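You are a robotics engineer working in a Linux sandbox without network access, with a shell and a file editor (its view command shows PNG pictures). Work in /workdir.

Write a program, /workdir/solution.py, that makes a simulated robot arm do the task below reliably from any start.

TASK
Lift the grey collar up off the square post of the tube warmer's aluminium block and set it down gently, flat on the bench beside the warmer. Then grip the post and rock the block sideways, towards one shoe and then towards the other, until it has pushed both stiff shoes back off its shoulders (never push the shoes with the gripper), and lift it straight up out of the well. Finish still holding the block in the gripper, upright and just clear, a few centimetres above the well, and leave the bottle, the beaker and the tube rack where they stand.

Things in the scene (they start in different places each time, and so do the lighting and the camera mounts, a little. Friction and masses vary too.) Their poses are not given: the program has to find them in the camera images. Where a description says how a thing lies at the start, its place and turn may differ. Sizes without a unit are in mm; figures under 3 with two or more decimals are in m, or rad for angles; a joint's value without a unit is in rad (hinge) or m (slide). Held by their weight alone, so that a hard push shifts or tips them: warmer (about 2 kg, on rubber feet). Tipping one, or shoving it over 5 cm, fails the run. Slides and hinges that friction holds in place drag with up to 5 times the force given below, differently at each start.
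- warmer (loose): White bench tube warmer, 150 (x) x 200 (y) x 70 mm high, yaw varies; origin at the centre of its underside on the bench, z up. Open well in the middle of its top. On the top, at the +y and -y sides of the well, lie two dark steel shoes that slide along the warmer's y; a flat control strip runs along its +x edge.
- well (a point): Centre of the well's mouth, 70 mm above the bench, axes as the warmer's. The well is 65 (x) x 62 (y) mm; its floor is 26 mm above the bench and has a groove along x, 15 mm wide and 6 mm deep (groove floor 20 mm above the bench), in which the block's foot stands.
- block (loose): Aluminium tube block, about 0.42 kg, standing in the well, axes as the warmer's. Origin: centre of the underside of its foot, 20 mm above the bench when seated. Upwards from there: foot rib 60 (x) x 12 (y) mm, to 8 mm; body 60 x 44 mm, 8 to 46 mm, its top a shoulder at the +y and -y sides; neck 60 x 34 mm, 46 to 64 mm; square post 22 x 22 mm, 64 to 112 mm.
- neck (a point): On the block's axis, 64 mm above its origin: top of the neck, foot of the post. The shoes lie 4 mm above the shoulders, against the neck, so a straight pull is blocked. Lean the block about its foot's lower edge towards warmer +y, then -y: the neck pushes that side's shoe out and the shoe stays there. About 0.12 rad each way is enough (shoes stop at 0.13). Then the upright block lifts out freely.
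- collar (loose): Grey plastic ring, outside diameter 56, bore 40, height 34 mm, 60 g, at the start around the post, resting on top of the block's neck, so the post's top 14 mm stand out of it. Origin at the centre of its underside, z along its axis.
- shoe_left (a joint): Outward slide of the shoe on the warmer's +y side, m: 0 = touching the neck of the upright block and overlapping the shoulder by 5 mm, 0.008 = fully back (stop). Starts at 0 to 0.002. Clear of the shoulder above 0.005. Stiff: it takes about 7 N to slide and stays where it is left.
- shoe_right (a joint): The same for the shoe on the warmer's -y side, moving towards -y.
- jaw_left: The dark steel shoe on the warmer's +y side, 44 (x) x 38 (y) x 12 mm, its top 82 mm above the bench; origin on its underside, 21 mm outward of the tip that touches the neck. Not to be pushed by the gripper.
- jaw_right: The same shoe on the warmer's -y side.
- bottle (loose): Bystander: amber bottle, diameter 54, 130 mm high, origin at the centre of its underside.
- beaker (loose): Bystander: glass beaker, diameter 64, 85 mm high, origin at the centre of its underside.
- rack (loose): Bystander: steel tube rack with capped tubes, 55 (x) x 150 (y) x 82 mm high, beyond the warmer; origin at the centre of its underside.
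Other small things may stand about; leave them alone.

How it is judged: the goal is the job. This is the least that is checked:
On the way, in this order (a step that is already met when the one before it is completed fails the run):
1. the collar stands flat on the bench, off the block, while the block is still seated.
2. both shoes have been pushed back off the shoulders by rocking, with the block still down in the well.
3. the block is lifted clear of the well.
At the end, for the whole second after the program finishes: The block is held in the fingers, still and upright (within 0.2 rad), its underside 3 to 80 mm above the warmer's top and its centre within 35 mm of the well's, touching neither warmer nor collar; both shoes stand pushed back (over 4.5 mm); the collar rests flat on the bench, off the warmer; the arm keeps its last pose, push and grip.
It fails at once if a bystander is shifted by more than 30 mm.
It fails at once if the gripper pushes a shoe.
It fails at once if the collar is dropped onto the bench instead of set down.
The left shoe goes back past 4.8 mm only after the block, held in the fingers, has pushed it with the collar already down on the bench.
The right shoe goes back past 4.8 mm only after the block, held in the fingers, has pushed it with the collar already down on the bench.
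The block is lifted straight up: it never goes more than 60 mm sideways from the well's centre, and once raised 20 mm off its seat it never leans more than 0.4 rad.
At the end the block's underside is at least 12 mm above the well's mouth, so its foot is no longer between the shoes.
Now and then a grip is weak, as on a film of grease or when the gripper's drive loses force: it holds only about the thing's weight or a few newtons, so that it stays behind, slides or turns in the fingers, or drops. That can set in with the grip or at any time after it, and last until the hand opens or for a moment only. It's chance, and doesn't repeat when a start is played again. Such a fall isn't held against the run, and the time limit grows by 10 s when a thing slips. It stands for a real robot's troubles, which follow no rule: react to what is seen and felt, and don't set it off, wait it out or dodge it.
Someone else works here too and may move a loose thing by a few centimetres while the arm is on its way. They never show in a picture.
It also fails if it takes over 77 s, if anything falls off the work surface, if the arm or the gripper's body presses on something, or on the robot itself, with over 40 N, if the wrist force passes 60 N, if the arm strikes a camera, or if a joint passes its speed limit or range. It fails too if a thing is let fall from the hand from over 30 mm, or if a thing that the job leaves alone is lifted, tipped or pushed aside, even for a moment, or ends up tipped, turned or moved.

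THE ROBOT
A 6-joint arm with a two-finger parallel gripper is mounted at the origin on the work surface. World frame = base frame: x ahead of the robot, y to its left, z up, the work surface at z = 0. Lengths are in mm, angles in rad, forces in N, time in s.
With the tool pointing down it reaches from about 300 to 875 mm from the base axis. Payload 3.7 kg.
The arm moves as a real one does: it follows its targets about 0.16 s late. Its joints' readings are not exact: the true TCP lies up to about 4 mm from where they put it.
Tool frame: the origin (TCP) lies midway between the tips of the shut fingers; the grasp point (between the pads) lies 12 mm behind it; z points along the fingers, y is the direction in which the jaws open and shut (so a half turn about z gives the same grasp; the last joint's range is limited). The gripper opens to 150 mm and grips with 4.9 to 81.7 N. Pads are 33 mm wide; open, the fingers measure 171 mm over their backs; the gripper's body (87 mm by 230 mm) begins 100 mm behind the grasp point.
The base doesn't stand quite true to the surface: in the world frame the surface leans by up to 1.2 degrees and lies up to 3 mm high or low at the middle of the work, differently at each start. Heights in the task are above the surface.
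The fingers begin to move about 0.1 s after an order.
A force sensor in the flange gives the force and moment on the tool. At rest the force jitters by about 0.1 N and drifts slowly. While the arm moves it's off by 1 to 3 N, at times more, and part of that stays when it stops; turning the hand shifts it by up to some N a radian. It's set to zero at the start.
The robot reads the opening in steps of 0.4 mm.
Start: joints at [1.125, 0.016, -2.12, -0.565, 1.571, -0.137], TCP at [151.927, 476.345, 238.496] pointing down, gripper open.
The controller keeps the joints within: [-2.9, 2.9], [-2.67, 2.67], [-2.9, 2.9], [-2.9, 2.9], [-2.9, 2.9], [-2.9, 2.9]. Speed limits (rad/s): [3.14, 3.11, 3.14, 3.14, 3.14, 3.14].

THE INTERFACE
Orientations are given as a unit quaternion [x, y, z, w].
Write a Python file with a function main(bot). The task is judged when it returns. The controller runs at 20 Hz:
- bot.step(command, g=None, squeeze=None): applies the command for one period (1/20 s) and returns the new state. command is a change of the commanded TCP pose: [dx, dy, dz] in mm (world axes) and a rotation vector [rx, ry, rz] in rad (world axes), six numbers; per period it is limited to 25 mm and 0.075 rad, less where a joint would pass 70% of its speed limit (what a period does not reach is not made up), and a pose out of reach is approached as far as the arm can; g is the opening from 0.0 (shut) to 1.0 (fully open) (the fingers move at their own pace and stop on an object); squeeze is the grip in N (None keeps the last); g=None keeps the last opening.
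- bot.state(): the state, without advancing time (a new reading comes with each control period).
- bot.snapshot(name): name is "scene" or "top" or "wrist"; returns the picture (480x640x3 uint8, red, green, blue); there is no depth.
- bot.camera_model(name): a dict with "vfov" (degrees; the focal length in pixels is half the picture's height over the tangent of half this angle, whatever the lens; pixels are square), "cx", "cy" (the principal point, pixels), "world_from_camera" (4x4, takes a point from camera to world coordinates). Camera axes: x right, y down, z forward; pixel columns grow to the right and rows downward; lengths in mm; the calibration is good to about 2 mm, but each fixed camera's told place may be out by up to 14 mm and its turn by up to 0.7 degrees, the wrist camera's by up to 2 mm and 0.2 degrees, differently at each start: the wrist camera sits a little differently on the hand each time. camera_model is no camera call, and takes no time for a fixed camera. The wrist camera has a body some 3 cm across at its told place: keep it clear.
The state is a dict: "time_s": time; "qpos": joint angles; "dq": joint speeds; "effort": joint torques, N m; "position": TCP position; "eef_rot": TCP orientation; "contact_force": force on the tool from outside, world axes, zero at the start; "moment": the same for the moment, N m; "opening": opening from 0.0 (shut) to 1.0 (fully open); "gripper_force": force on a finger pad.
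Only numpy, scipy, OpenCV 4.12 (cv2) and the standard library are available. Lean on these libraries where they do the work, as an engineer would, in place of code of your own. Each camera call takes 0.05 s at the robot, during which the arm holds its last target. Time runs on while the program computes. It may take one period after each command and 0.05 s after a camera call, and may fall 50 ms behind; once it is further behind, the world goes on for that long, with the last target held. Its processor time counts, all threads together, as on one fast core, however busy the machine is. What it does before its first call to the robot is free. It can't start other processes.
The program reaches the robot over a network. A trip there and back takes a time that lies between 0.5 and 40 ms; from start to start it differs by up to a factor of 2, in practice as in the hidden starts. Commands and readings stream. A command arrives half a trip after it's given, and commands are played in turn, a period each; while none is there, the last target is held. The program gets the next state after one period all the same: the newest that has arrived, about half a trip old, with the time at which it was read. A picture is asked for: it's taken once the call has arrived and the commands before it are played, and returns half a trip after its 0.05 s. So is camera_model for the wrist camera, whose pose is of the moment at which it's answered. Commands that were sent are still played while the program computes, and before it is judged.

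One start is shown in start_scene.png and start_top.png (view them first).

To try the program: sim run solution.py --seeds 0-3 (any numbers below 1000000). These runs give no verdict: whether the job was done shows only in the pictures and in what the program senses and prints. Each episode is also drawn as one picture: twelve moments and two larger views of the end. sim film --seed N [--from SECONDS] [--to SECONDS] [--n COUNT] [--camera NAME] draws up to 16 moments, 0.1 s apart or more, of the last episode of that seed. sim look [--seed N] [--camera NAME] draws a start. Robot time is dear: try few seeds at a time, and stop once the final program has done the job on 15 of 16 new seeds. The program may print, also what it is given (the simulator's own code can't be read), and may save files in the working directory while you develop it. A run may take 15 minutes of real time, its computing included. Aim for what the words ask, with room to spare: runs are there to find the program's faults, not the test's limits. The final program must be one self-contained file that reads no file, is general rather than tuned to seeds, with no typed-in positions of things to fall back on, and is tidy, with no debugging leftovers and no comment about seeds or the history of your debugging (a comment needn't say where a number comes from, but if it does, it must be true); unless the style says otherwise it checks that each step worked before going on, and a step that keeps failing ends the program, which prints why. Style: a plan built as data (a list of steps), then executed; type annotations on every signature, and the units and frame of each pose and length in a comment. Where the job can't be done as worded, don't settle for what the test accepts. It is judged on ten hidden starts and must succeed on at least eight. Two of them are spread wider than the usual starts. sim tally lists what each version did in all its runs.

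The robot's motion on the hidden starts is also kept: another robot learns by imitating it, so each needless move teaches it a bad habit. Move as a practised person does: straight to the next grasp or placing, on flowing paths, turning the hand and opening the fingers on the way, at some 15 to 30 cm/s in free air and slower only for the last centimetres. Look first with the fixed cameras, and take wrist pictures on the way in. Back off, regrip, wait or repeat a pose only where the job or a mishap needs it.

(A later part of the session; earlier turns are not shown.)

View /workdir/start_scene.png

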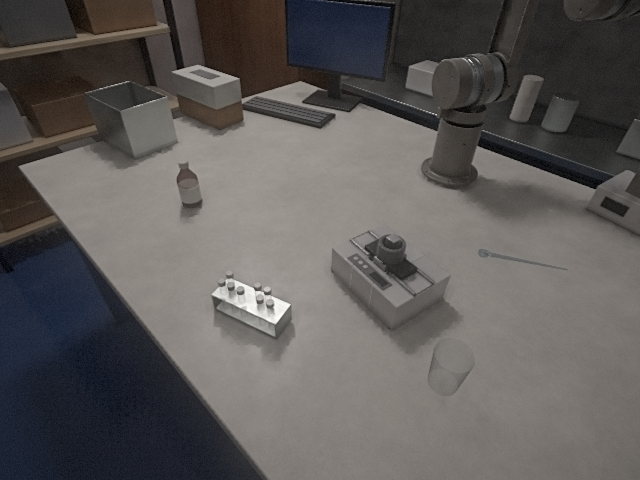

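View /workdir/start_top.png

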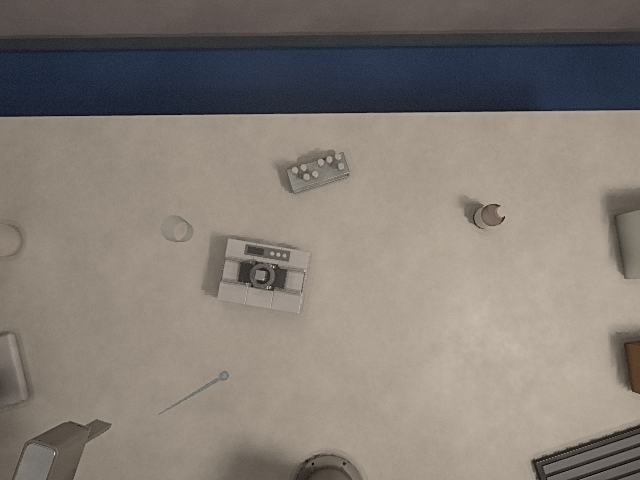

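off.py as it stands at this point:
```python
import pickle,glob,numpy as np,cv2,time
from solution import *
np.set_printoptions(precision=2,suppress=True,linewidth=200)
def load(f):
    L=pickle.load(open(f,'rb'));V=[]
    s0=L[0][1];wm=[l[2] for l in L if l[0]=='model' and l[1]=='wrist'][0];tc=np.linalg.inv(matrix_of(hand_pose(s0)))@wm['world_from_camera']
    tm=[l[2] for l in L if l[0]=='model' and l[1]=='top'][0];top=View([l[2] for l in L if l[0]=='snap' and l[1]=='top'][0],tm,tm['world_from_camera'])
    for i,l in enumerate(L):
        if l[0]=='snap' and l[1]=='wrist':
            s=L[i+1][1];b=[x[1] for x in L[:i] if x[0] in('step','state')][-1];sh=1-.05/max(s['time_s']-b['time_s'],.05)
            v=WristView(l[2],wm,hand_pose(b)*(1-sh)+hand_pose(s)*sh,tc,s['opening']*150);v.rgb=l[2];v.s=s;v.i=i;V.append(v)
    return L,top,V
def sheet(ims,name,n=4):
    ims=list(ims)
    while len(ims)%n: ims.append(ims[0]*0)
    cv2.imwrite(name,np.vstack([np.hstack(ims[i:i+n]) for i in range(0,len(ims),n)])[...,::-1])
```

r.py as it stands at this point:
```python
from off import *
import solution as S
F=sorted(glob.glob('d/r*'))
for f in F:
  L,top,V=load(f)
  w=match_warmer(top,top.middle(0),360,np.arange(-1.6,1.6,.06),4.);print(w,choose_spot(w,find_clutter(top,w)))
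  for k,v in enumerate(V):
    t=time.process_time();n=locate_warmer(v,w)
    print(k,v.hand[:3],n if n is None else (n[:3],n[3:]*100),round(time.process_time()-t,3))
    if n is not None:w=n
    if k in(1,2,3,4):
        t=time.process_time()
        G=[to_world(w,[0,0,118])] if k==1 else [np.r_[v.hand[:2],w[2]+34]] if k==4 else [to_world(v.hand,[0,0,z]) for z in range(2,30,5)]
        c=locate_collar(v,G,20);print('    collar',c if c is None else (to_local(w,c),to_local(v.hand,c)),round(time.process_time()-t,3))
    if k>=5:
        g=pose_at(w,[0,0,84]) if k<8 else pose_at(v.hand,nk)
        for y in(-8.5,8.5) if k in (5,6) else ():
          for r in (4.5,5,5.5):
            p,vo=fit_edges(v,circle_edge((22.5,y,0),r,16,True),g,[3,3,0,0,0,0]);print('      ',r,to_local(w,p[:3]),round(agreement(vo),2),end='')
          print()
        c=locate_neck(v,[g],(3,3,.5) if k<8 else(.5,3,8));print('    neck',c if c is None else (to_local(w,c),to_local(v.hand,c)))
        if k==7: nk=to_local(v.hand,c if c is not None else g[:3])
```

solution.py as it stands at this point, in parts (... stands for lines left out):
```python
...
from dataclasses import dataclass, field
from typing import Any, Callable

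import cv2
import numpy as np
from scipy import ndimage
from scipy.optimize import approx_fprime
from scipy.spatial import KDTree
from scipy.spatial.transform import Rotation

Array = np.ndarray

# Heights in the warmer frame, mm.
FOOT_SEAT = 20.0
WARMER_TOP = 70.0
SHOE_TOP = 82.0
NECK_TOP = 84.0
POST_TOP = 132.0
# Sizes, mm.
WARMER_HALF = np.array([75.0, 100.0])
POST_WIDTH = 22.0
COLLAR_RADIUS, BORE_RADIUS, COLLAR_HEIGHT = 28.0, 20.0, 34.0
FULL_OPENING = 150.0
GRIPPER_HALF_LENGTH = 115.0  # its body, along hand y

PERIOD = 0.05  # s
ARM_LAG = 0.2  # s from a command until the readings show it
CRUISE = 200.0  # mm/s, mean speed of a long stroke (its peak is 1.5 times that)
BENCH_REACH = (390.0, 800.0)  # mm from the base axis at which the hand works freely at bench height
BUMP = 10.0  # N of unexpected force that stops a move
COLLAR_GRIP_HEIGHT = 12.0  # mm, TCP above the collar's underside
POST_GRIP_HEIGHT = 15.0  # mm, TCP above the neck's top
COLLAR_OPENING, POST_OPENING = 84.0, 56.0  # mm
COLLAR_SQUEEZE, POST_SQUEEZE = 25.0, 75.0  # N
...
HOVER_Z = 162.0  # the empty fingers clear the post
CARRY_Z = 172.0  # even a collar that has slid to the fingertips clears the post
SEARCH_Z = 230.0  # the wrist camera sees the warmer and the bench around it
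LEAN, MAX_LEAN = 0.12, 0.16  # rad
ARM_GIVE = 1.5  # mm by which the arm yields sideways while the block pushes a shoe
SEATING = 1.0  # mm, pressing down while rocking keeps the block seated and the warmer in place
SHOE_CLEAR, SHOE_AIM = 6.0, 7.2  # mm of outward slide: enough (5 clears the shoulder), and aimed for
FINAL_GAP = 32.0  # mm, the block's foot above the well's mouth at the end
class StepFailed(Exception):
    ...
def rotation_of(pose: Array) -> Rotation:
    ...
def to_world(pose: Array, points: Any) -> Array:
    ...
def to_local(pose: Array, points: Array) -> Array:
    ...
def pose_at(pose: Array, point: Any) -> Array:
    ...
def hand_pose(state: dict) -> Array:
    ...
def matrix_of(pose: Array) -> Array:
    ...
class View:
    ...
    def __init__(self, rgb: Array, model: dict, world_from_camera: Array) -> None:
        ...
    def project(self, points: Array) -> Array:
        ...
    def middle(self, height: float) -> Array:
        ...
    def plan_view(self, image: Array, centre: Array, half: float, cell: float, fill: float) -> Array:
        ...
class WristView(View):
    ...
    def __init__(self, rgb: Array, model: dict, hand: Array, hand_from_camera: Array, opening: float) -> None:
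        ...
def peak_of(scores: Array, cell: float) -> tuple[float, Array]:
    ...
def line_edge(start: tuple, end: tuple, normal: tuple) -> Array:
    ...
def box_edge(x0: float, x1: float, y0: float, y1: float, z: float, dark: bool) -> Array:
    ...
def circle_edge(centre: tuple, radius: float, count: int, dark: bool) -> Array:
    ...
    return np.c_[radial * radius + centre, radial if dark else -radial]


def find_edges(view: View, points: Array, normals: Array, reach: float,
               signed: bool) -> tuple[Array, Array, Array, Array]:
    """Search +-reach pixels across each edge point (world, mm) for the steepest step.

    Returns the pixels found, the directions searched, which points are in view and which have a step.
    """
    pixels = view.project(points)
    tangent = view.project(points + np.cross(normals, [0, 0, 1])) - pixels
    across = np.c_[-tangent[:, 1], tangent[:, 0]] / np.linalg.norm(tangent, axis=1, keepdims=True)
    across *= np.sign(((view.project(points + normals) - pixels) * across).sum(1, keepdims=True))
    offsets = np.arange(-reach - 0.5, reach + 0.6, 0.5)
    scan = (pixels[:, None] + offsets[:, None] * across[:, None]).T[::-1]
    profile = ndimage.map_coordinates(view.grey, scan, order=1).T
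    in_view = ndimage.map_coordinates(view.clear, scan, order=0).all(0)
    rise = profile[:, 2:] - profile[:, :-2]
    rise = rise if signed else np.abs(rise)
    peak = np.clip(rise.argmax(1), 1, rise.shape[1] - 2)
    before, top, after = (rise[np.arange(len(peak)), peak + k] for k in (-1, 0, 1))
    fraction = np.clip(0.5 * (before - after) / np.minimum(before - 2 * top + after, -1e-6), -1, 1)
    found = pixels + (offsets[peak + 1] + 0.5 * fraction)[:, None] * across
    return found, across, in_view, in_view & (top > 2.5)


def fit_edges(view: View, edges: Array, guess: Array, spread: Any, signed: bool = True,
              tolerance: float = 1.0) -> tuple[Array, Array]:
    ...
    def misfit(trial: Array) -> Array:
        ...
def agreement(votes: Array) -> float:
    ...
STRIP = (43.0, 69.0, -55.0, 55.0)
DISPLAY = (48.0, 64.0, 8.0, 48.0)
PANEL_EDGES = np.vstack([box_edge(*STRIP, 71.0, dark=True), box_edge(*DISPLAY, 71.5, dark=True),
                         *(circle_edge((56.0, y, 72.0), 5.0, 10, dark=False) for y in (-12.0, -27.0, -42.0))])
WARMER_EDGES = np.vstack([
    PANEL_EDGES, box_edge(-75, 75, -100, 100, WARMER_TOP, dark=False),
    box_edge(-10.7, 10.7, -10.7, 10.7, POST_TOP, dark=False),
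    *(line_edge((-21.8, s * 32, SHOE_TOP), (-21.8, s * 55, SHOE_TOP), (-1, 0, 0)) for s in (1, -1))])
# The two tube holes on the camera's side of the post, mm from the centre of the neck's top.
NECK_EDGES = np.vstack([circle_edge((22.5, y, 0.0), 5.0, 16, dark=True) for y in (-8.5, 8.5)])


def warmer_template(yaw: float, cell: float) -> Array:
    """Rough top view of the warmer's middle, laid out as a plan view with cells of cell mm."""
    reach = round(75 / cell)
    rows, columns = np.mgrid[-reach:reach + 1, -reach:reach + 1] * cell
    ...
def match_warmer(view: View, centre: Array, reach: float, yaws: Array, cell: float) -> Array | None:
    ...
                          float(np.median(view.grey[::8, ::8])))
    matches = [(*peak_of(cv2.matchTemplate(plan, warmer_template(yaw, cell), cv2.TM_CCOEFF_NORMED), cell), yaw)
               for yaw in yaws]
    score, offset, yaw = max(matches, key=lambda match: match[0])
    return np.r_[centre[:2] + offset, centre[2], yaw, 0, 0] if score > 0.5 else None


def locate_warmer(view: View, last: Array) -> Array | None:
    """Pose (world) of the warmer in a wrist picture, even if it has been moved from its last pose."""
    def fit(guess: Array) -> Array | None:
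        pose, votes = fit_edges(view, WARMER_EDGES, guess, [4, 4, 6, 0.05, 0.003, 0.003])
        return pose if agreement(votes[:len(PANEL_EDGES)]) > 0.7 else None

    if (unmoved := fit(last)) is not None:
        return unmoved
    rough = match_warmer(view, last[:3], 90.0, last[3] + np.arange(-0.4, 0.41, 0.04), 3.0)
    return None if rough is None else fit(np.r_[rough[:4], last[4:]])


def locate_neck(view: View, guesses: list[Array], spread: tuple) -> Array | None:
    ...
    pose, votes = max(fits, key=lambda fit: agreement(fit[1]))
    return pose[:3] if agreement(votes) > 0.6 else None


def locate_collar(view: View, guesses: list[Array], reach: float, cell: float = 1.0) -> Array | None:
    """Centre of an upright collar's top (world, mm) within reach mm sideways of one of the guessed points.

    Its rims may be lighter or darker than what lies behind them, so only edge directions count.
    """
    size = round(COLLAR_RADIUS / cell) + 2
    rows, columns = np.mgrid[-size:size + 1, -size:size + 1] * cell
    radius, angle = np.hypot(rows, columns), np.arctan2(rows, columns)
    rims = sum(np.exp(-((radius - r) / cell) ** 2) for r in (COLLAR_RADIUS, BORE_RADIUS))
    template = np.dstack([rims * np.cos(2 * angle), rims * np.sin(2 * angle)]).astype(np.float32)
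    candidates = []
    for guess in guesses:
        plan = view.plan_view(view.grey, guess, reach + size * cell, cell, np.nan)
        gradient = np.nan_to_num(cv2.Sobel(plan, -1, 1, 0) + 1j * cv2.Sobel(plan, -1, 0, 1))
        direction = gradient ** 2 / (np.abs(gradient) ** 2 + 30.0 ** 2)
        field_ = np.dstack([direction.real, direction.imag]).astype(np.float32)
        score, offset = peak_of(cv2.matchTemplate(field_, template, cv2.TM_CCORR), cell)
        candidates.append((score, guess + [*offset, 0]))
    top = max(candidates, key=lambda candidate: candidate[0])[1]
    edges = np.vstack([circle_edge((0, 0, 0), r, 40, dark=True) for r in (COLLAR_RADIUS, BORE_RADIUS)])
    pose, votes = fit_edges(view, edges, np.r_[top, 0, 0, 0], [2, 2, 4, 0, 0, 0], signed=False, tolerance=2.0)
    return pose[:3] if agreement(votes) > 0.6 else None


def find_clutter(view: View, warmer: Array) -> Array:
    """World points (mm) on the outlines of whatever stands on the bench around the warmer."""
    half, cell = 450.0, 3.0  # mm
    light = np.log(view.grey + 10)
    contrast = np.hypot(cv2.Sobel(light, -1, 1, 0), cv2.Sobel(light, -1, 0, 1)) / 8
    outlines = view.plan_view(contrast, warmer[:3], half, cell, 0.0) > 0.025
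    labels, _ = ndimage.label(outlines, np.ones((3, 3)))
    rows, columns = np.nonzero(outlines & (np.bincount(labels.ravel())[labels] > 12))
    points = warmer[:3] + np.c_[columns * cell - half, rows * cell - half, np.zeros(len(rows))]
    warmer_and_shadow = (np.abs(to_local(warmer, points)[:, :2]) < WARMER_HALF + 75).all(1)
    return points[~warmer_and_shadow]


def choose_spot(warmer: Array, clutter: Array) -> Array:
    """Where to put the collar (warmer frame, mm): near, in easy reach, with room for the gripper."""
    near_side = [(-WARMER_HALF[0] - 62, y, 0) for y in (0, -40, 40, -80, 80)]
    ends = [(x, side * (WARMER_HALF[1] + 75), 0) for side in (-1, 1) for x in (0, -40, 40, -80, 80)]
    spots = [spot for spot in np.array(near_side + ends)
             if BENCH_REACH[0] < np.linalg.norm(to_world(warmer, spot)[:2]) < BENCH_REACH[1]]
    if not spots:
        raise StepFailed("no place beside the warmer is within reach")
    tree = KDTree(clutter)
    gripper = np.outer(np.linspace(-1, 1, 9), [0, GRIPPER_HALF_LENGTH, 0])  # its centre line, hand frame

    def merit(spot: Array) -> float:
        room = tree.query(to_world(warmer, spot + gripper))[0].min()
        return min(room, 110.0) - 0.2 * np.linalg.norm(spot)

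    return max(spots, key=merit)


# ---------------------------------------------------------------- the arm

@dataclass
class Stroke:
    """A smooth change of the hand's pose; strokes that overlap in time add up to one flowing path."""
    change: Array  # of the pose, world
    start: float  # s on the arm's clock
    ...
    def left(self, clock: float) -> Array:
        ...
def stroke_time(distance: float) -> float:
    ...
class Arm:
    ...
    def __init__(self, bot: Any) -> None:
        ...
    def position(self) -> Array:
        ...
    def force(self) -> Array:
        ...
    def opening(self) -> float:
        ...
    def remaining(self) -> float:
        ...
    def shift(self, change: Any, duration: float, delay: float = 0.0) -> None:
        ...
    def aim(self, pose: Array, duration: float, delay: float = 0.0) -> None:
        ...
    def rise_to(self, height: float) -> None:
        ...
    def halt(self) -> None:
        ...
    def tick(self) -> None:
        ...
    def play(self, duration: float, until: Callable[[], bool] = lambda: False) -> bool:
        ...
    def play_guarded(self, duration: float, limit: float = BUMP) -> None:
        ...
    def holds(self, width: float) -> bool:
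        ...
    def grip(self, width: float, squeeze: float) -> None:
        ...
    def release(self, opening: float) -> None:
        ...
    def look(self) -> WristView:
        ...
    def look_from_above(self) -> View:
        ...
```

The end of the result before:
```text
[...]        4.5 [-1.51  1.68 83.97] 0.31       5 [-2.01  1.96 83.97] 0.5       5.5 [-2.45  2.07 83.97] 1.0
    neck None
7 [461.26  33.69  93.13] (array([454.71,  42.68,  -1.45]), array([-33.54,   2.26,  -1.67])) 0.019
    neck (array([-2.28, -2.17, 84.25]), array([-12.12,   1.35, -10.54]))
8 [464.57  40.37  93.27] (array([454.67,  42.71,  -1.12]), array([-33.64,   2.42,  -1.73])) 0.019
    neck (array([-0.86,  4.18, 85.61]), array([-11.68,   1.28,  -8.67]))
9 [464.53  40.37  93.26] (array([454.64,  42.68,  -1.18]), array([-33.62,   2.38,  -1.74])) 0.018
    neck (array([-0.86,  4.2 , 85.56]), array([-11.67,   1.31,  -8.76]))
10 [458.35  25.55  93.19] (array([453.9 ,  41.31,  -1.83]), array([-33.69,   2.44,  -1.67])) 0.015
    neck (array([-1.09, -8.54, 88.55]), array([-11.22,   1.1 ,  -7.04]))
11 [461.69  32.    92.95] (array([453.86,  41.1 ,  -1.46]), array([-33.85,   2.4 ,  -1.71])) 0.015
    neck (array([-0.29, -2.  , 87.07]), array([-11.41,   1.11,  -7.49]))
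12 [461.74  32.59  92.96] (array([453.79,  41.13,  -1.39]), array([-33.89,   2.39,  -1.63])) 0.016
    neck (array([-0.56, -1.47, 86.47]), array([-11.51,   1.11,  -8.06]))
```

```bash
cd /workdir; python3 - <<'E'
s=open('solution.py').read()
def rep(a,b):
    global s
    assert s.count(a)==1,a
    s=s.replace(a,b)
rep('circle_edge((22.5, y, 0.0), 5.0, 16, dark=True) for y in (-8.5, 8.5)])','circle_edge((22.5, y, 0.0), 5.5, 16, dark=True) for y in (-8.0, 8.0)])\nRIM_RADII = (COLLAR_RADIUS - 0.4, BORE_RADIUS - 0.3)  # mm, as the faceted rims appear')
s=s.replace("for r in (COLLAR_RADIUS, BORE_RADIUS)","for r in RIM_RADII").replace('field_','directions').replace('from scipy.spatial import KDTree\n','')
rep('''def locate_warmer(view: View, last: Array) -> Array | None:
    """Pose (world) of the warmer in a wrist picture, even if it has been moved from its last pose."""
    def fit(guess: Array) -> Array | None:
        pose, votes = fit_edges(view, WARMER_EDGES, guess, [4, 4, 6, 0.05, 0.003, 0.003])''','''def locate_warmer(view: View, last: Array, tilt_spread: float) -> Array | None:
    """Pose (world) of the warmer in a wrist picture, even if it has been moved from its last pose."""
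    def fit(guess: Array) -> Array | None:
        pose, votes = fit_edges(view, WARMER_EDGES, guess, [4, 4, 6, 0.05, tilt_spread, tilt_spread])''')
rep('''    labels, _ = ndimage.label(outlines, np.ones((3, 3)))
    rows, columns = np.nonzero(outlines & (np.bincount(labels.ravel())[labels] > 12))
''','''    rows, columns = np.nonzero(outlines)
''')
a=s.index('    tree = KDTree');b=s.index('# ---------------------------------------------------------------- the arm')
s=s[:a]+'''    things = to_local(warmer, clutter)[:, :2]

    def cost(spot: Array) -> float:
        beyond_gripper = np.maximum(np.abs(things - spot[:2]) - GRIPPER_HALF, 0)
        return np.exp(-(beyond_gripper ** 2).sum(1) / 40.0 ** 2).sum() + 0.4 * np.linalg.norm(spot)

    return min(spots, key=cost)


'''+s[b:]
rep("GRIPPER_HALF_LENGTH = 115.0  # its body, along hand y","GRIPPER_HALF = np.array([44.0, 115.0])  # its body, along hand x and y")
s+='''

# ---------------------------------------------------------------- the job

@dataclass
class Job:
    """The arm, and what is known of the scene so far."""
    arm: Arm
    warmer: Array = field(init=False)  # pose, world
    clutter: Array = field(init=False)  # outline points of the other things, world, mm
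    level_known: bool = False  # whether the bench's tilt has been measured
    # Centre of the collar's underside where it last rested, and of the neck's top: warmer frame, mm.
    collar: Array = field(default_factory=lambda: np.array([0.0, 0.0, NECK_TOP]))
    neck: Array = field(default_factory=lambda: np.array([0.0, 0.0, NECK_TOP]))
    neck_in_hand: Array = field(init=False)  # centre of the neck's top as gripped, hand frame, mm
    shoes: dict[int, float] = field(default_factory=lambda: {1: 0.0, -1: 0.0})  # least slide by side, mm

    def height(self, z: float) -> float:
        """World height (mm) of a height in the warmer frame."""
        return self.warmer[2] + z

    def sight_warmer(self, needed: bool = True) -> WristView:
        """Take a wrist picture and update the warmer's pose from it."""
        view = self.arm.look()
        pose = locate_warmer(view, self.warmer, 0.0 if self.level_known else 0.004)
        if pose is not None:
            self.warmer = pose
        elif needed:
            self.arm.halt()
            raise StepFailed("the warmer is not in the wrist picture")
        return view


def cross_to(arm: Arm, target: Array, gate: float) -> float:
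    """Start a path across and down to a pose (world) that stays above a height (world, mm) until over it.

    Returns the seconds until it is over the target.
    """
    change = target - arm.goal
    across = max(stroke_time(np.linalg.norm(change[:2])), abs(change[3]) / 0.7)
    down = stroke_time(change[2]) * 1.3
    above_gate = np.clip((arm.goal[2] - gate) / max(-change[2], 1.0), 0, 1)
    overlap = down * (0.5 - np.sin(np.arcsin(1 - 2 * above_gate) / 3))  # the stroke's profile, inverted
    arm.shift(change * [1, 1, 0, 1, 1, 1], across)
    arm.shift([0, 0, change[2]], down, max(across - overlap, 0.0))
    return across


def come_down_on(job: Job, point: Array, opening: float, turn: float = 0.0) -> None:
    """Bring the open fingers to a point (warmer frame, mm), following the warmer in pictures on the way.

    The jaws end up along the warmer's y, or turned from it by turn rad.
    """
    arm = job.arm

    def target() -> Array:
        return pose_at(job.warmer, point) + [0, 0, 0, turn, 0, 0]

    def target_has_moved() -> bool:
        job.sight_warmer()
        if np.linalg.norm((target() - arm.goal)[:2]) > 7.0:
            arm.halt()
            return True
        arm.aim(target(), 0.3)
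        return False

    for _ in range(3):
        arm.rise_to(job.height(HOVER_Z))
        far = np.linalg.norm((target() - arm.goal)[:2]) > 100.0
        arm.play(arm.remaining, lambda: arm.command[2] > job.height(SHOE_TOP if far else HOVER_Z - 10))
        arm.jaws = (opening, arm.jaws[1])
        across = cross_to(arm, target(), job.height(HOVER_Z - 5))
        if across > 1.5:
            arm.play(across - 0.6)
            job.sight_warmer(needed=False)
            arm.aim(target(), 0.55)
            across = 0.5
        arm.play(across)
        if target_has_moved():
            continue
        job.level_known = True
        arm.play_guarded(arm.remaining - 0.2)
        if not target_has_moved():
            arm.play_guarded(0.2)
            return
    raise StepFailed("the warmer keeps moving")


def find_warmer(job: Job) -> None:
    """Find the warmer, and what stands around it, with the top camera."""
    view = job.arm.look_from_above()
    warmer = match_warmer(view, view.middle(0.0), 360.0, np.arange(-1.6, 1.6, 0.06), 4.0)
    if warmer is None:
        raise StepFailed("the warmer is not in the top picture")
    job.warmer, job.clutter = warmer, find_clutter(view, warmer)


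def grip_collar(job: Job) -> None:
    """Grip the collar where it rests, the fingers above the shoes and to either side of the post."""
    x, y, z = job.collar
    beside_post = abs(y) > max(abs(x), BORE_RADIUS)
    come_down_on(job, np.array([x, y, max(z, SHOE_TOP - 3) + COLLAR_GRIP_HEIGHT]), COLLAR_OPENING,
                 np.copysign(np.pi / 2, -job.warmer[3]) if beside_post else 0.0)
    job.arm.grip(2 * COLLAR_RADIUS, COLLAR_SQUEEZE)


def set_collar_down(job: Job) -> None:
    """Lift the collar off, carry it to a free spot, feel for the bench and let go."""
    arm = job.arm
    hang = to_local(job.warmer, arm.position)[2] - job.collar[2]  # mm, its underside below the TCP
    spot = choose_spot(job.warmer, job.clutter)
    creep, last_stretch = 14.0, 4.0  # mm/s, mm

    def carry(duration: float, until: Callable[[], bool] = lambda: False) -> bool:
        cut_short = arm.play(duration, lambda: until() or arm.opening < 2 * COLLAR_RADIUS - 6)
        if arm.opening < 2 * COLLAR_RADIUS - 6:
            arm.halt()
            raise StepFailed("the collar slipped out of the fingers")
        return cut_short

    arm.rise_to(job.height(CARRY_Z))
    carry(arm.remaining * 0.8)
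    carry(cross_to(arm, pose_at(job.warmer, spot + [0, 0, hang + last_stretch]), job.height(POST_TOP)))

    view = arm.look()
    top = locate_collar(view, [to_world(view.hand, [0, 0, COLLAR_HEIGHT - hang - s]) for s in (0, 7, 14, 21)], 10.0)
    slid = 15.0 if top is None else COLLAR_HEIGHT - hang - to_local(view.hand, top)[2]
    if slid > 3.0:
        arm.shift([0, 0, slid], 0.4)
    before = arm.force[2]
    landed = carry(arm.remaining, lambda: arm.force[2] - before > BUMP)

    forces = [arm.force[2]]
    while not landed:
        if arm.goal[2] < to_world(job.warmer, spot)[2] + min(hang, COLLAR_GRIP_HEIGHT) - 10.0:
            raise StepFailed("the collar did not meet the bench")
        arm.shift([0, 0, -creep * PERIOD], PERIOD)
        carry(PERIOD)
        forces.append(arm.force[2])
        landed = len(forces) > 4 and forces[-1] - np.median(forces) > 3.0
    arm.halt()
    arm.release(COLLAR_OPENING)

    arm.rise_to(job.height(HOVER_Z))
    arm.play(arm.remaining * 0.42)
    top = locate_collar(arm.look(), [to_world(job.warmer, spot + [0, 0, COLLAR_HEIGHT])], 30.0)
    if top is None or abs(to_local(job.warmer, top)[2] - COLLAR_HEIGHT) > 8.0:
        raise StepFailed("the collar is not seen flat on the bench")


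def grip_post(job: Job) -> None:
    """Grip the post, and note where the block lies in the hand."""
    arm = job.arm
    point = job.neck + [0, 0, POST_GRIP_HEIGHT]
    if np.linalg.norm(to_local(job.warmer, arm.goal[:3])[:2] - point[:2]) < 10.0:
        arm.aim(pose_at(job.warmer, point), 0.7)
        arm.play_guarded(arm.remaining + PERIOD)
    else:
        come_down_on(job, point, POST_OPENING)
    arm.grip(POST_WIDTH, POST_SQUEEZE)
    view = job.sight_warmer()
    expected = pose_at(job.warmer, job.neck)
    neck = locate_neck(view, [expected], (3, 3, 0.1))
    job.neck_in_hand = to_local(view.hand, expected[:3] if neck is None else neck)


def hand_for(job: Job, neck: Any, lean: float = 0.0) -> Array:
    """Hand pose (world) that puts the neck's top at a point (warmer frame, mm), leaning towards +y."""
    pose = pose_at(job.warmer, neck)
    pose[4:] += rotation_of(job.warmer).apply([-lean, 0, 0])[:2]
    return pose_at(pose, -job.neck_in_hand)


def held_neck(job: Job, view: WristView, slides: tuple, spread: tuple) -> Array:
    """Centre of the neck's top (world, mm) if seen slid by one of some mm; else where the grip implies."""
    guesses = [pose_at(view.hand, job.neck_in_hand - [0, 0, slide]) for slide in slides]
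    neck = locate_neck(view, guesses, spread)
    return guesses[0][:3] if neck is None else neck


def push_shoe(job: Job, side: int) -> None:
    """Lean the block about its foot until the neck has pushed back the shoe on a side (+1 or -1 along y)."""
    arm = job.arm
    lever = NECK_TOP - FOOT_SEAT
    lean, give = LEAN, ARM_GIVE
    for _ in range(4):
        if job.shoes[side] >= SHOE_CLEAR:
            return
        pose = hand_for(job, [job.neck[0], side * (lever * np.sin(lean) + give), NECK_TOP - SEATING], side * lean)
        arm.aim(pose, 0.35 + 3.5 * np.linalg.norm((pose - arm.goal)[4:]))
        arm.play_guarded(arm.remaining + ARM_LAG / 2, 3 * BUMP)
        if not arm.holds(POST_WIDTH):
            raise StepFailed("the grip on the post gave way")
        view = job.sight_warmer()
        neck_y = side * to_local(job.warmer, held_neck(job, view, (0,), (1, 3, 1)))[1]
        job.shoes[side] = max(job.shoes[side], neck_y * (SHOE_TOP - FOOT_SEAT) / lever)
        short = np.clip(SHOE_AIM - job.shoes[side], 0.0, 2.0)
        lean, give = min(lean + 0.5 * short / lever, MAX_LEAN), give + 0.7 * short
    if job.shoes[side] < SHOE_CLEAR:
        raise StepFailed(f"the shoe went back only {job.shoes[side]:.1f} mm")


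def lift_block(job: Job) -> None:
    """Stand the block upright, lift it straight up, and see that it stays put in the fingers."""
    arm = job.arm
    arm.aim(hand_for(job, [job.neck[0], 0, job.neck[2]]), 0.55)
    arm.play(arm.remaining)
    arm.aim(hand_for(job, [job.neck[0], 0, NECK_TOP - FOOT_SEAT + WARMER_TOP + FINAL_GAP]), 1.2)
    before = arm.force[2]
    caught = arm.play(arm.remaining + ARM_LAG, lambda: before - arm.force[2] > 2 * BUMP or not arm.holds(POST_WIDTH))
    if caught:
        arm.halt()
        if not arm.holds(POST_WIDTH):
            raise StepFailed("the block slipped out of the fingers")
        job.shoes = {1: 0.0, -1: 0.0}
        raise StepFailed("the block caught on a shoe")
    first = block_slide(job)
    arm.play(0.2)
    second = block_slide(job)
    if not arm.holds(POST_WIDTH) or second > 8.0 or second - first > 0.7:
        raise StepFailed(f"the block slides in the fingers: {first:.1f} mm, then {second:.1f} mm")


def block_slide(job: Job) -> float:
    """How far (mm) the block has slid down in the fingers since it was gripped."""
    view = job.arm.look()
    return job.neck_in_hand[2] - to_local(view.hand, held_neck(job, view, (0, 10, 20, 30), (0.1, 2, 10)))[2]


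# ---------------------------------------------------------------- mishaps

def look_again(job: Job) -> str:
    """Let a moment pass before the next top picture."""
    job.arm.play(ARM_LAG)
    return "find the warmer"


def recover_collar(job: Job) -> str:
    """Find where the collar has ended up, and name the step that follows from that."""
    arm = job.arm
    still_held = abs(arm.opening - 2 * COLLAR_RADIUS) < 6.0
    if still_held:
        arm.release(COLLAR_OPENING)
    arm.jaws = (COLLAR_OPENING if still_held else FULL_OPENING, arm.jaws[1])
    arm.rise_to(job.height(SEARCH_Z))
    arm.play(arm.remaining + ARM_LAG)
    arm.jaws = (FULL_OPENING, arm.jaws[1])
    here = arm.goal.copy()
    rests = (0.0, WARMER_TOP, (WARMER_TOP + NECK_TOP) / 2, NECK_TOP, POST_TOP)  # mm, warmer frame
    for viewpoint in (here, pose_at(here, [-100, 0, 0]), pose_at(job.warmer, [0, 0, SEARCH_Z])):
        viewpoint[:2] *= max(1.0, BENCH_REACH[0] / np.linalg.norm(viewpoint[:2]))
        if (distance := np.linalg.norm((viewpoint - arm.goal)[:3])) > 1.0:
            arm.aim(viewpoint, stroke_time(distance))
            arm.play(arm.remaining + ARM_LAG)
        view = job.sight_warmer(needed=False)
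        top = locate_collar(view, [view.middle(job.height(z + COLLAR_HEIGHT)) for z in rests], 190.0, 1.5)
        if top is None:
            continue
        job.collar = to_local(job.warmer, top) - [0, 0, COLLAR_HEIGHT]
        if job.collar[2] < WARMER_TOP / 2:
            return "grip the post"
        if np.linalg.norm(job.collar[:2]) < BORE_RADIUS / 2 and job.collar[2] < NECK_TOP + 10:
            job.collar = np.array([0.0, 0.0, NECK_TOP])
        return "grip the collar"
    raise StepFailed("the collar is not to be seen upright anywhere near")


def recover_block(job: Job) -> str:
    """Put the block back on its seat if it is still held, let go, and see how it stands."""
    arm = job.arm
    if abs(arm.opening - POST_WIDTH) < 6.0 and hasattr(job, "neck_in_hand"):
        seat = hand_for(job, job.neck + [0, 0, max(block_slide(job), 0.0)])
        arm.aim(seat, max(1.6 * stroke_time(seat[2] - arm.goal[2]), 0.5))
        before = arm.force[2]
        if arm.play(arm.remaining + ARM_LAG, lambda: arm.force[2] - before > 1.5 * BUMP):
            arm.halt()
    arm.release(POST_OPENING)
    arm.play(ARM_LAG)
    view = job.sight_warmer()
    # It stands in the groove, or on the well's floor against a shoe, or on the shoes.
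    stands = [(0, 0, 0), (0, -5, 3), (0, 5, 3), (0, -4, 54), (0, 4, 54)]  # mm off its seat, warmer frame
    neck = locate_neck(view, [pose_at(job.warmer, np.add(s, [0, 0, NECK_TOP])) for s in stands], (3, 3, 2))
    job.neck = np.array([0.0, 0.0, NECK_TOP]) if neck is None else to_local(job.warmer, neck)
    return "grip the post"


# ---------------------------------------------------------------- the plan

@dataclass(frozen=True)
class Step:
    """An action that checks its own result, and the recovery that names the step to go on from."""
    name: str
    action: Callable[[Job], None]
    recover: Callable[[Job], str]


PLAN = [
    Step("find the warmer", find_warmer, look_again),
    Step("grip the collar", grip_collar, recover_collar),
    Step("set the collar down", set_collar_down, recover_collar),
    Step("grip the post", grip_post, recover_block),
    Step("push the left shoe back", lambda job: push_shoe(job, 1), recover_block),
    Step("push the right shoe back", lambda job: push_shoe(job, -1), recover_block),
    Step("lift the block", lift_block, recover_block),
]
TRIES = 4  # for each step


def main(bot: Any) -> None:
    """Carry out the plan; a step that keeps failing ends the program."""
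    job = Job(Arm(bot))
    names = [step.name for step in PLAN]
    failures = dict.fromkeys(names, 0)
    index = 0
    while index < len(PLAN):
        step = PLAN[index]
        try:
            step.action(job)
            index += 1
        except StepFailed as failure:
            print(f"Could not {step.name}: {failure}.")
            failures[step.name] += 1
            try:
                if failures[step.name] == TRIES:
                    raise StepFailed(f"that was try {TRIES}")
                index = names.index(step.recover(job))
            except StepFailed as dead_end:
                print(f"Giving up: {dead_end}.")
                return
    print("Done: the collar is on the bench and the block is held above the well.")
'''
open('solution.py','w').write(s)
E
cat > r.py <<'E'
from off import *
m=pickle.load(open(sorted(glob.glob('d/p*'))[0],'rb'))['top'][0]
o=[]
for f in sorted(glob.glob('tops/*'))[:36]:
    im=cv2.imread(f)[...,::-1].copy();v=View(im,m,m['world_from_camera']);t=time.process_time()
    w=match_warmer(v,v.middle(0),360,np.arange(-1.6,1.6,.06),4.);c=find_clutter(v,w);s=choose_spot(w,c)
    for p in v.project(c).astype(int):
        if 0<=p[0]<640 and 0<=p[1]<480: im[p[1],p[0]]=(255,255,0)
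    cv2.polylines(im,[v.project(to_world(w,s+np.array([[44,115,0],[44,-115,0],[-44,-115,0],[-44,115,0]]))).astype('i4')],True,(255,0,0))
    cv2.circle(im,v.project(to_world(w,s)).astype(int),11,(0,255,0))
    o.append(im[130:450,120:540])
sheet(o,'m0.png',6)
E
OMP_NUM_THREADS=1 python3 r.py
```

View /workdir/m0.png

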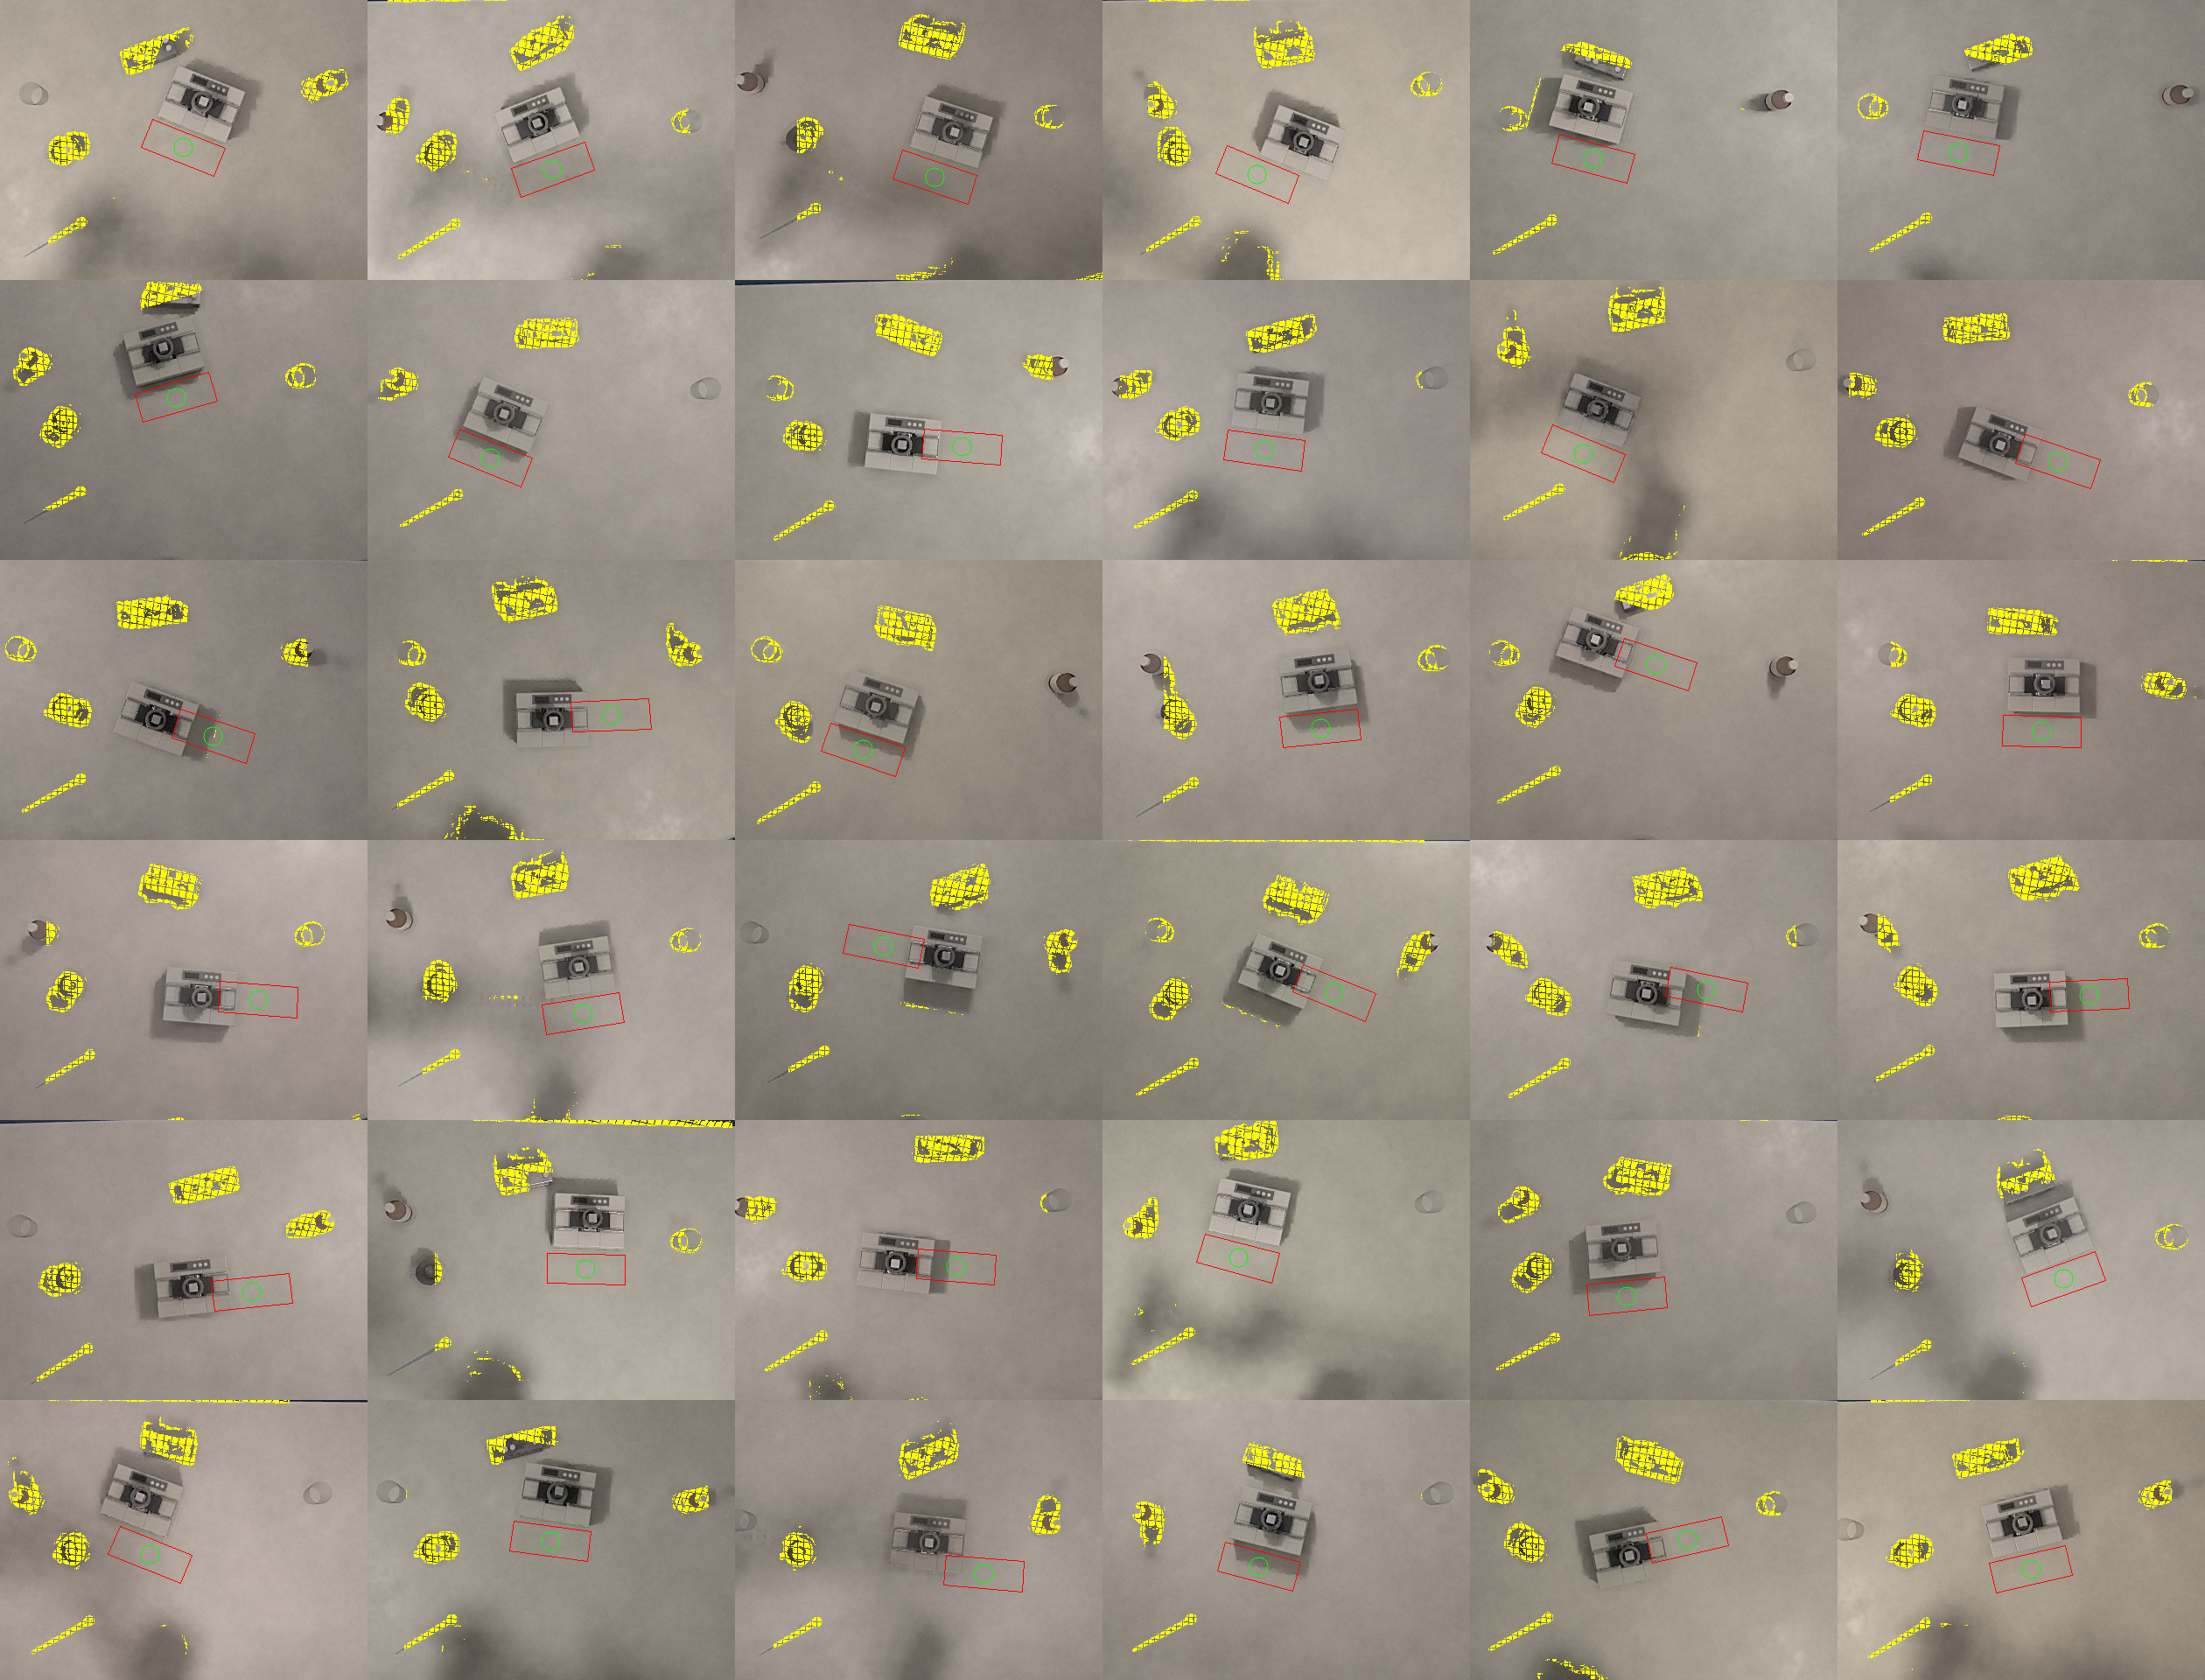

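```bash
cd /workdir; cat > tail.py <<'E'

import pickle,time,dataclasses
_main=main
class Rec:
    def __init__(s,b): s.b=b;s.log=[];s.step_name='';s.t0=0;s.t=0;s.f=None;s.used=False
    def state(s): r=s.b.state(); s.log.append(('state',r)); return r
    def step(s,c,g=None,squeeze=None):
        if FAULT and not s.used and s.step_name==FAULT[0] and s.t-s.t0>=FAULT[1]:
            if s.t-s.t0>FAULT[1]+FAULT[2] or g>0.01 and s.f: s.used=True
            elif g<0.01:
                s.f=True
                if FAULT[3]=='open': g=(s.o+FAULT[4])/150 if hasattr(s,'o') else g
                else: squeeze=FAULT[4]
        r=s.b.step(c,g=g,squeeze=squeeze); s.t=r['time_s']
        if not s.f: s.o=r['opening']*150
        s.log.append(('step',r,np.array(c),g,s.step_name)); return r
    def camera_model(s,n): r=s.b.camera_model(n); s.log.append(('model',n,r)); return r
    def snapshot(s,n): r=s.b.snapshot(n); s.log.append(('snap',n,r)); return r
def shoes(view,w):
    o=[]
    for s in (1,-1):
        e=line_edge((-20,s*60,82),(20,s*60,82),(0,s,0));p,v=fit_edges(view,e,w,[4,4,0,0,0,0])
        o.append(round(5+s*float(to_local(w,p[:3])[1]),1) if agreement(v)>.3 else None)
    return o
def main(bot):
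    np.set_printoptions(precision=1,suppress=True,linewidth=200)
    r=Rec(bot);G=globals();J=[];last=[]
    def wrap(st):
        def act(job):
            J[:]=[job];r.step_name=st.name;r.t0=r.t;n=len(r.log)
            try: st.action(job)
            finally:
                r.step_name='-'
                F=np.array([l[1]['contact_force'] for l in r.log[n:] if l[0]=='step'] or [[0,0,0]]);F=F-F[0]
                print(f'{r.t:5.2f} {st.name:26s}w',job.warmer[:3],job.warmer[3:]*100,'tcp',to_local(job.warmer,job.arm.position),'F',F.min(0),F.max(0),*(['shoes',np.array(list(job.shoes.values())),'nih',job.neck_in_hand] if hasattr(job,'neck_in_hand') else []))
        return dataclasses.replace(st,action=act)
    PLAN[:]=[wrap(s) for s in PLAN]
    def spy(name,conv):
        f=G[name]
        def g(view,*a,**k):
            x=f(view,*a,**k);last[:]=[view]
            if name!='locate_warmer' or x is None: print('        ',name,None if x is None else (to_local(J[0].warmer,x),to_local(view.hand,x)))
            return x
        G[name]=g
    for n in('locate_collar','locate_neck','locate_warmer'): spy(n,0)
    try:
        _main(r)
        w=locate_warmer(last[0],J[0].warmer,0.)
        print('END shoes by their ends',None if w is None else shoes(last[0],w))
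    finally: pickle.dump(r.log,open(f'/workdir/d/s{int(J[0].warmer[0])}_{int(time.time())}.pkl','wb'))
E
cat > go.sh <<'E'
(cat solution.py; echo "FAULT=${2:-None}"; cat tail.py) > dev.py; sim run dev.py --seeds $1 | sed 's/array//g'
E
sh go.sh 2-4
```

```text
seed 2: ran (16.42 s)
  peaks (forces smoothed over 0.04 s; joint_speed as a share of its limit): {'wrist_N': 17.71, 'joint_speed': 0.31}
  printed:
     0.00 find the warmer           w [466.9  46.8   0. ] [-34.   0.   0.] tcp [-440.3  299.4  237.8] F [0 0 0] [0 0 0]
     3.71 grip the collar           w [455.5  43.6  -2.3] [-33.    0.8  -1.1] tcp [ 0.7  0.3 97.7] F [-3.5 -2.3 -1.7] [0.7 1.3 3.2]
             locate_collar (([  77.9, -165.2,  174.2]), ([-0.3,  0.5, 23. ]))
             locate_collar (([  80.6, -174.2,   34.3]), ([  0.5,  -0.3, -13.3]))
     7.51 set the collar down       w [455.5  43.6  -2.3] [-33.    0.8  -1.1] tcp [  80.2 -173.8   58.5] F [-2.6 -0.8 -7. ] [ 2.2  2.6 14.5]
             locate_neck None
     9.76 grip the post             w [455.6  43.6  -0.8] [-33.1   0.8  -1.1] tcp [ 0.4  0.5 98.7] F [-2.2 -1.2 -4. ] [1.2 2.9 0.7] shoes [0. 0.] nih [ -0.4  -0.5 -14.7]
             locate_neck None
             locate_neck None
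    11.31 push the left shoe back   w [456.   44.9  -0.7] [-33.3   0.8  -1.1] tcp [ 1.3  9.4 98.8] F [ -6.1 -11.6   0. ] [0.6 0.  7.8] shoes [6.6 0. ] nih [ -0.4  -0.5 -14.7]
             locate_neck None
    12.71 push the right shoe back  w [456.1  44.7  -0.6] [-33.    0.8  -1.1] tcp [ 0.  -7.7 98.7] F [-0.8 -0.2 -8.6] [ 8.9 16.5  1.5] shoes [6.6 6.2] nih [ -0.4  -0.5 -14.7]
             locate_neck None
             locate_neck None
    15.07 lift the block            w [456.1  44.7  -0.6] [-33.    0.8  -1.1] tcp [  0.4   1.  181.2] F [-4.4 -7.3 -5.2] [0.1 0.1 9.5] shoes [6.6 6.2] nih [ -0.4  -0.5 -14.7]
    Done: the collar is on the bench and the block is held above the well.
    END shoes by their ends [7.9, 5.6]
seed 3: ran (17.52 s)
  peaks (forces smoothed over 0.04 s; joint_speed as a share of its limit): {'wrist_N': 16.51, 'joint_speed': 0.32}
  printed:
     0.00 find the warmer           w [440.2 -42.1   0. ] [8. 0. 0.] tcp [-246.2  539.3  237.8] F [0 0 0] [0 0 0]
     3.96 grip the collar           w [439.2 -32.3  -4.3] [ 6.4  0.8 -1.7] tcp [ 0.7 -0.1 97.8] F [-1.2 -3.2 -1.9] [2.  2.5 1.9]
             locate_collar None
             locate_collar (([   2.4, -173.8,   33.1]), ([  2. ,  -0.6, -16.4]))
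     8.61 set the collar down       w [439.2 -32.3  -4.3] [ 6.4  0.8 -1.7] tcp [   0.5 -173.1   60.3] F [-1.8 -1.5 -4.8] [ 2.2  2.1 12.8]
             locate_neck None
    10.81 grip the post             w [439.3 -32.5  -4.3] [ 6.4  0.8 -1.7] tcp [  0.7   0.4 100.5] F [-1.5 -1.9 -0.9] [1.2 1.  1.6] shoes [0. 0.] nih [ -0.8  -0.4 -16.5]
             locate_neck None
             locate_neck None
    12.37 push the left shoe back   w [439.4 -27.8  -4.4] [ 6.3  0.8 -1.7] tcp [  0.9   9.5 100.7] F [-0.9 -9.9 -1.8] [2.2 0.  1.2] shoes [6.5 0. ] nih [ -0.8  -0.4 -16.5]
             locate_neck None
    13.82 push the right shoe back  w [439.3 -28.4  -4. ] [ 6.5  0.8 -1.7] tcp [  2.4  -8.  100.3] F [-3.5  0.  -0.2] [ 0.2 14.1 11.8] shoes [6.5 6.2] nih [ -0.8  -0.4 -16.5]
             locate_neck None
             locate_neck None
    16.17 lift the block            w [439.3 -28.4  -4. ] [ 6.5  0.8 -1.7] tcp [  0.9   0.9 183. ] F [  0.   -5.5 -21.2] [3.5 0.  0. ] shoes [6.5 6.2] nih [ -0.8  -0.4 -16.5]
    Done: the collar is on the bench and the block is held above the well.
    END shoes by their ends [7.2, 5.0]
seed 4: ran (15.77 s)
  peaks (forces smoothed over 0.04 s; joint_speed as a share of its limit): {'wrist_N': 14.66, 'joint_speed': 0.33}
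  printed:
     0.00 find the warmer           w [618.6 112.2   0. ] [-34.   0.   0.] tcp [-561.4  187.2  237.8] F [0 0 0] [0 0 0]
     4.01 grip the collar           w [630.5 108.    2. ] [-33.7   0.1   0.9] tcp [ 0.5  0.6 97.7] F [-1.4 -0.3 -2.6] [2.7 6.3 1.7]
             locate_collar (([-127.9,  -74.2,  170. ]), ([ 3. ,  0.9, 20.7]))
             locate_collar (([-133.6,  -77.8,   34.4]), ([  4.2,   1.8, -16.6]))
     7.56 set the collar down       w [630.5 108.    2. ] [-33.7   0.1   0.9] tcp [-137.9  -79.6   61.9] F [-2.1 -1.3 -5.3] [ 2.4  1.4 13.6]
             locate_neck None
     9.72 grip the post             w [630.5 107.9   2.4] [-33.7   0.1   0.9] tcp [  0.4   0.4 100.3] F [-3.3 -4.2 -2.1] [0.8 0.3 1.8] shoes [0. 0.] nih [ -0.4  -0.3 -16.3]
             locate_neck None
    10.67 push the left shoe back   w [630.4 107.8   2.2] [-33.8   0.1   0.9] tcp [  1.7   9.4 100.3] F [-3.4 -7.   0. ] [0.  0.  3.1] shoes [6.7 0. ] nih [ -0.4  -0.3 -16.3]
             locate_neck None
    12.07 push the right shoe back  w [630.7 108.2   2.4] [-33.9   0.1   0.9] tcp [ 0.1 -9.2 99.8] F [-0.5 -0.2 -3.1] [ 9.5 14.2  3.4] shoes [6.7 7.2] nih [ -0.4  -0.3 -16.3]
             locate_neck None
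             locate_neck None
    14.43 lift the block            w [630.7 108.2   2.4] [-33.9   0.1   0.9] tcp [  0.4   0.9 182.8] F [-5.  -6.3 -9.7] [0.2 0.6 0. ] shoes [6.7 7.2] nih [ -0.4  -0.3 -16.3]
    Done: the collar is on the bench and the block is held above the well.
    END shoes by their ends [7.9, 5.7]
seed 2 drawn, picture: /workdir/pics/film_10_2.png
seed 3 drawn, picture: /workdir/pics/film_10_3.png
seed 4 drawn, picture: /workdir/pics/film_10_4.png
3 run
```

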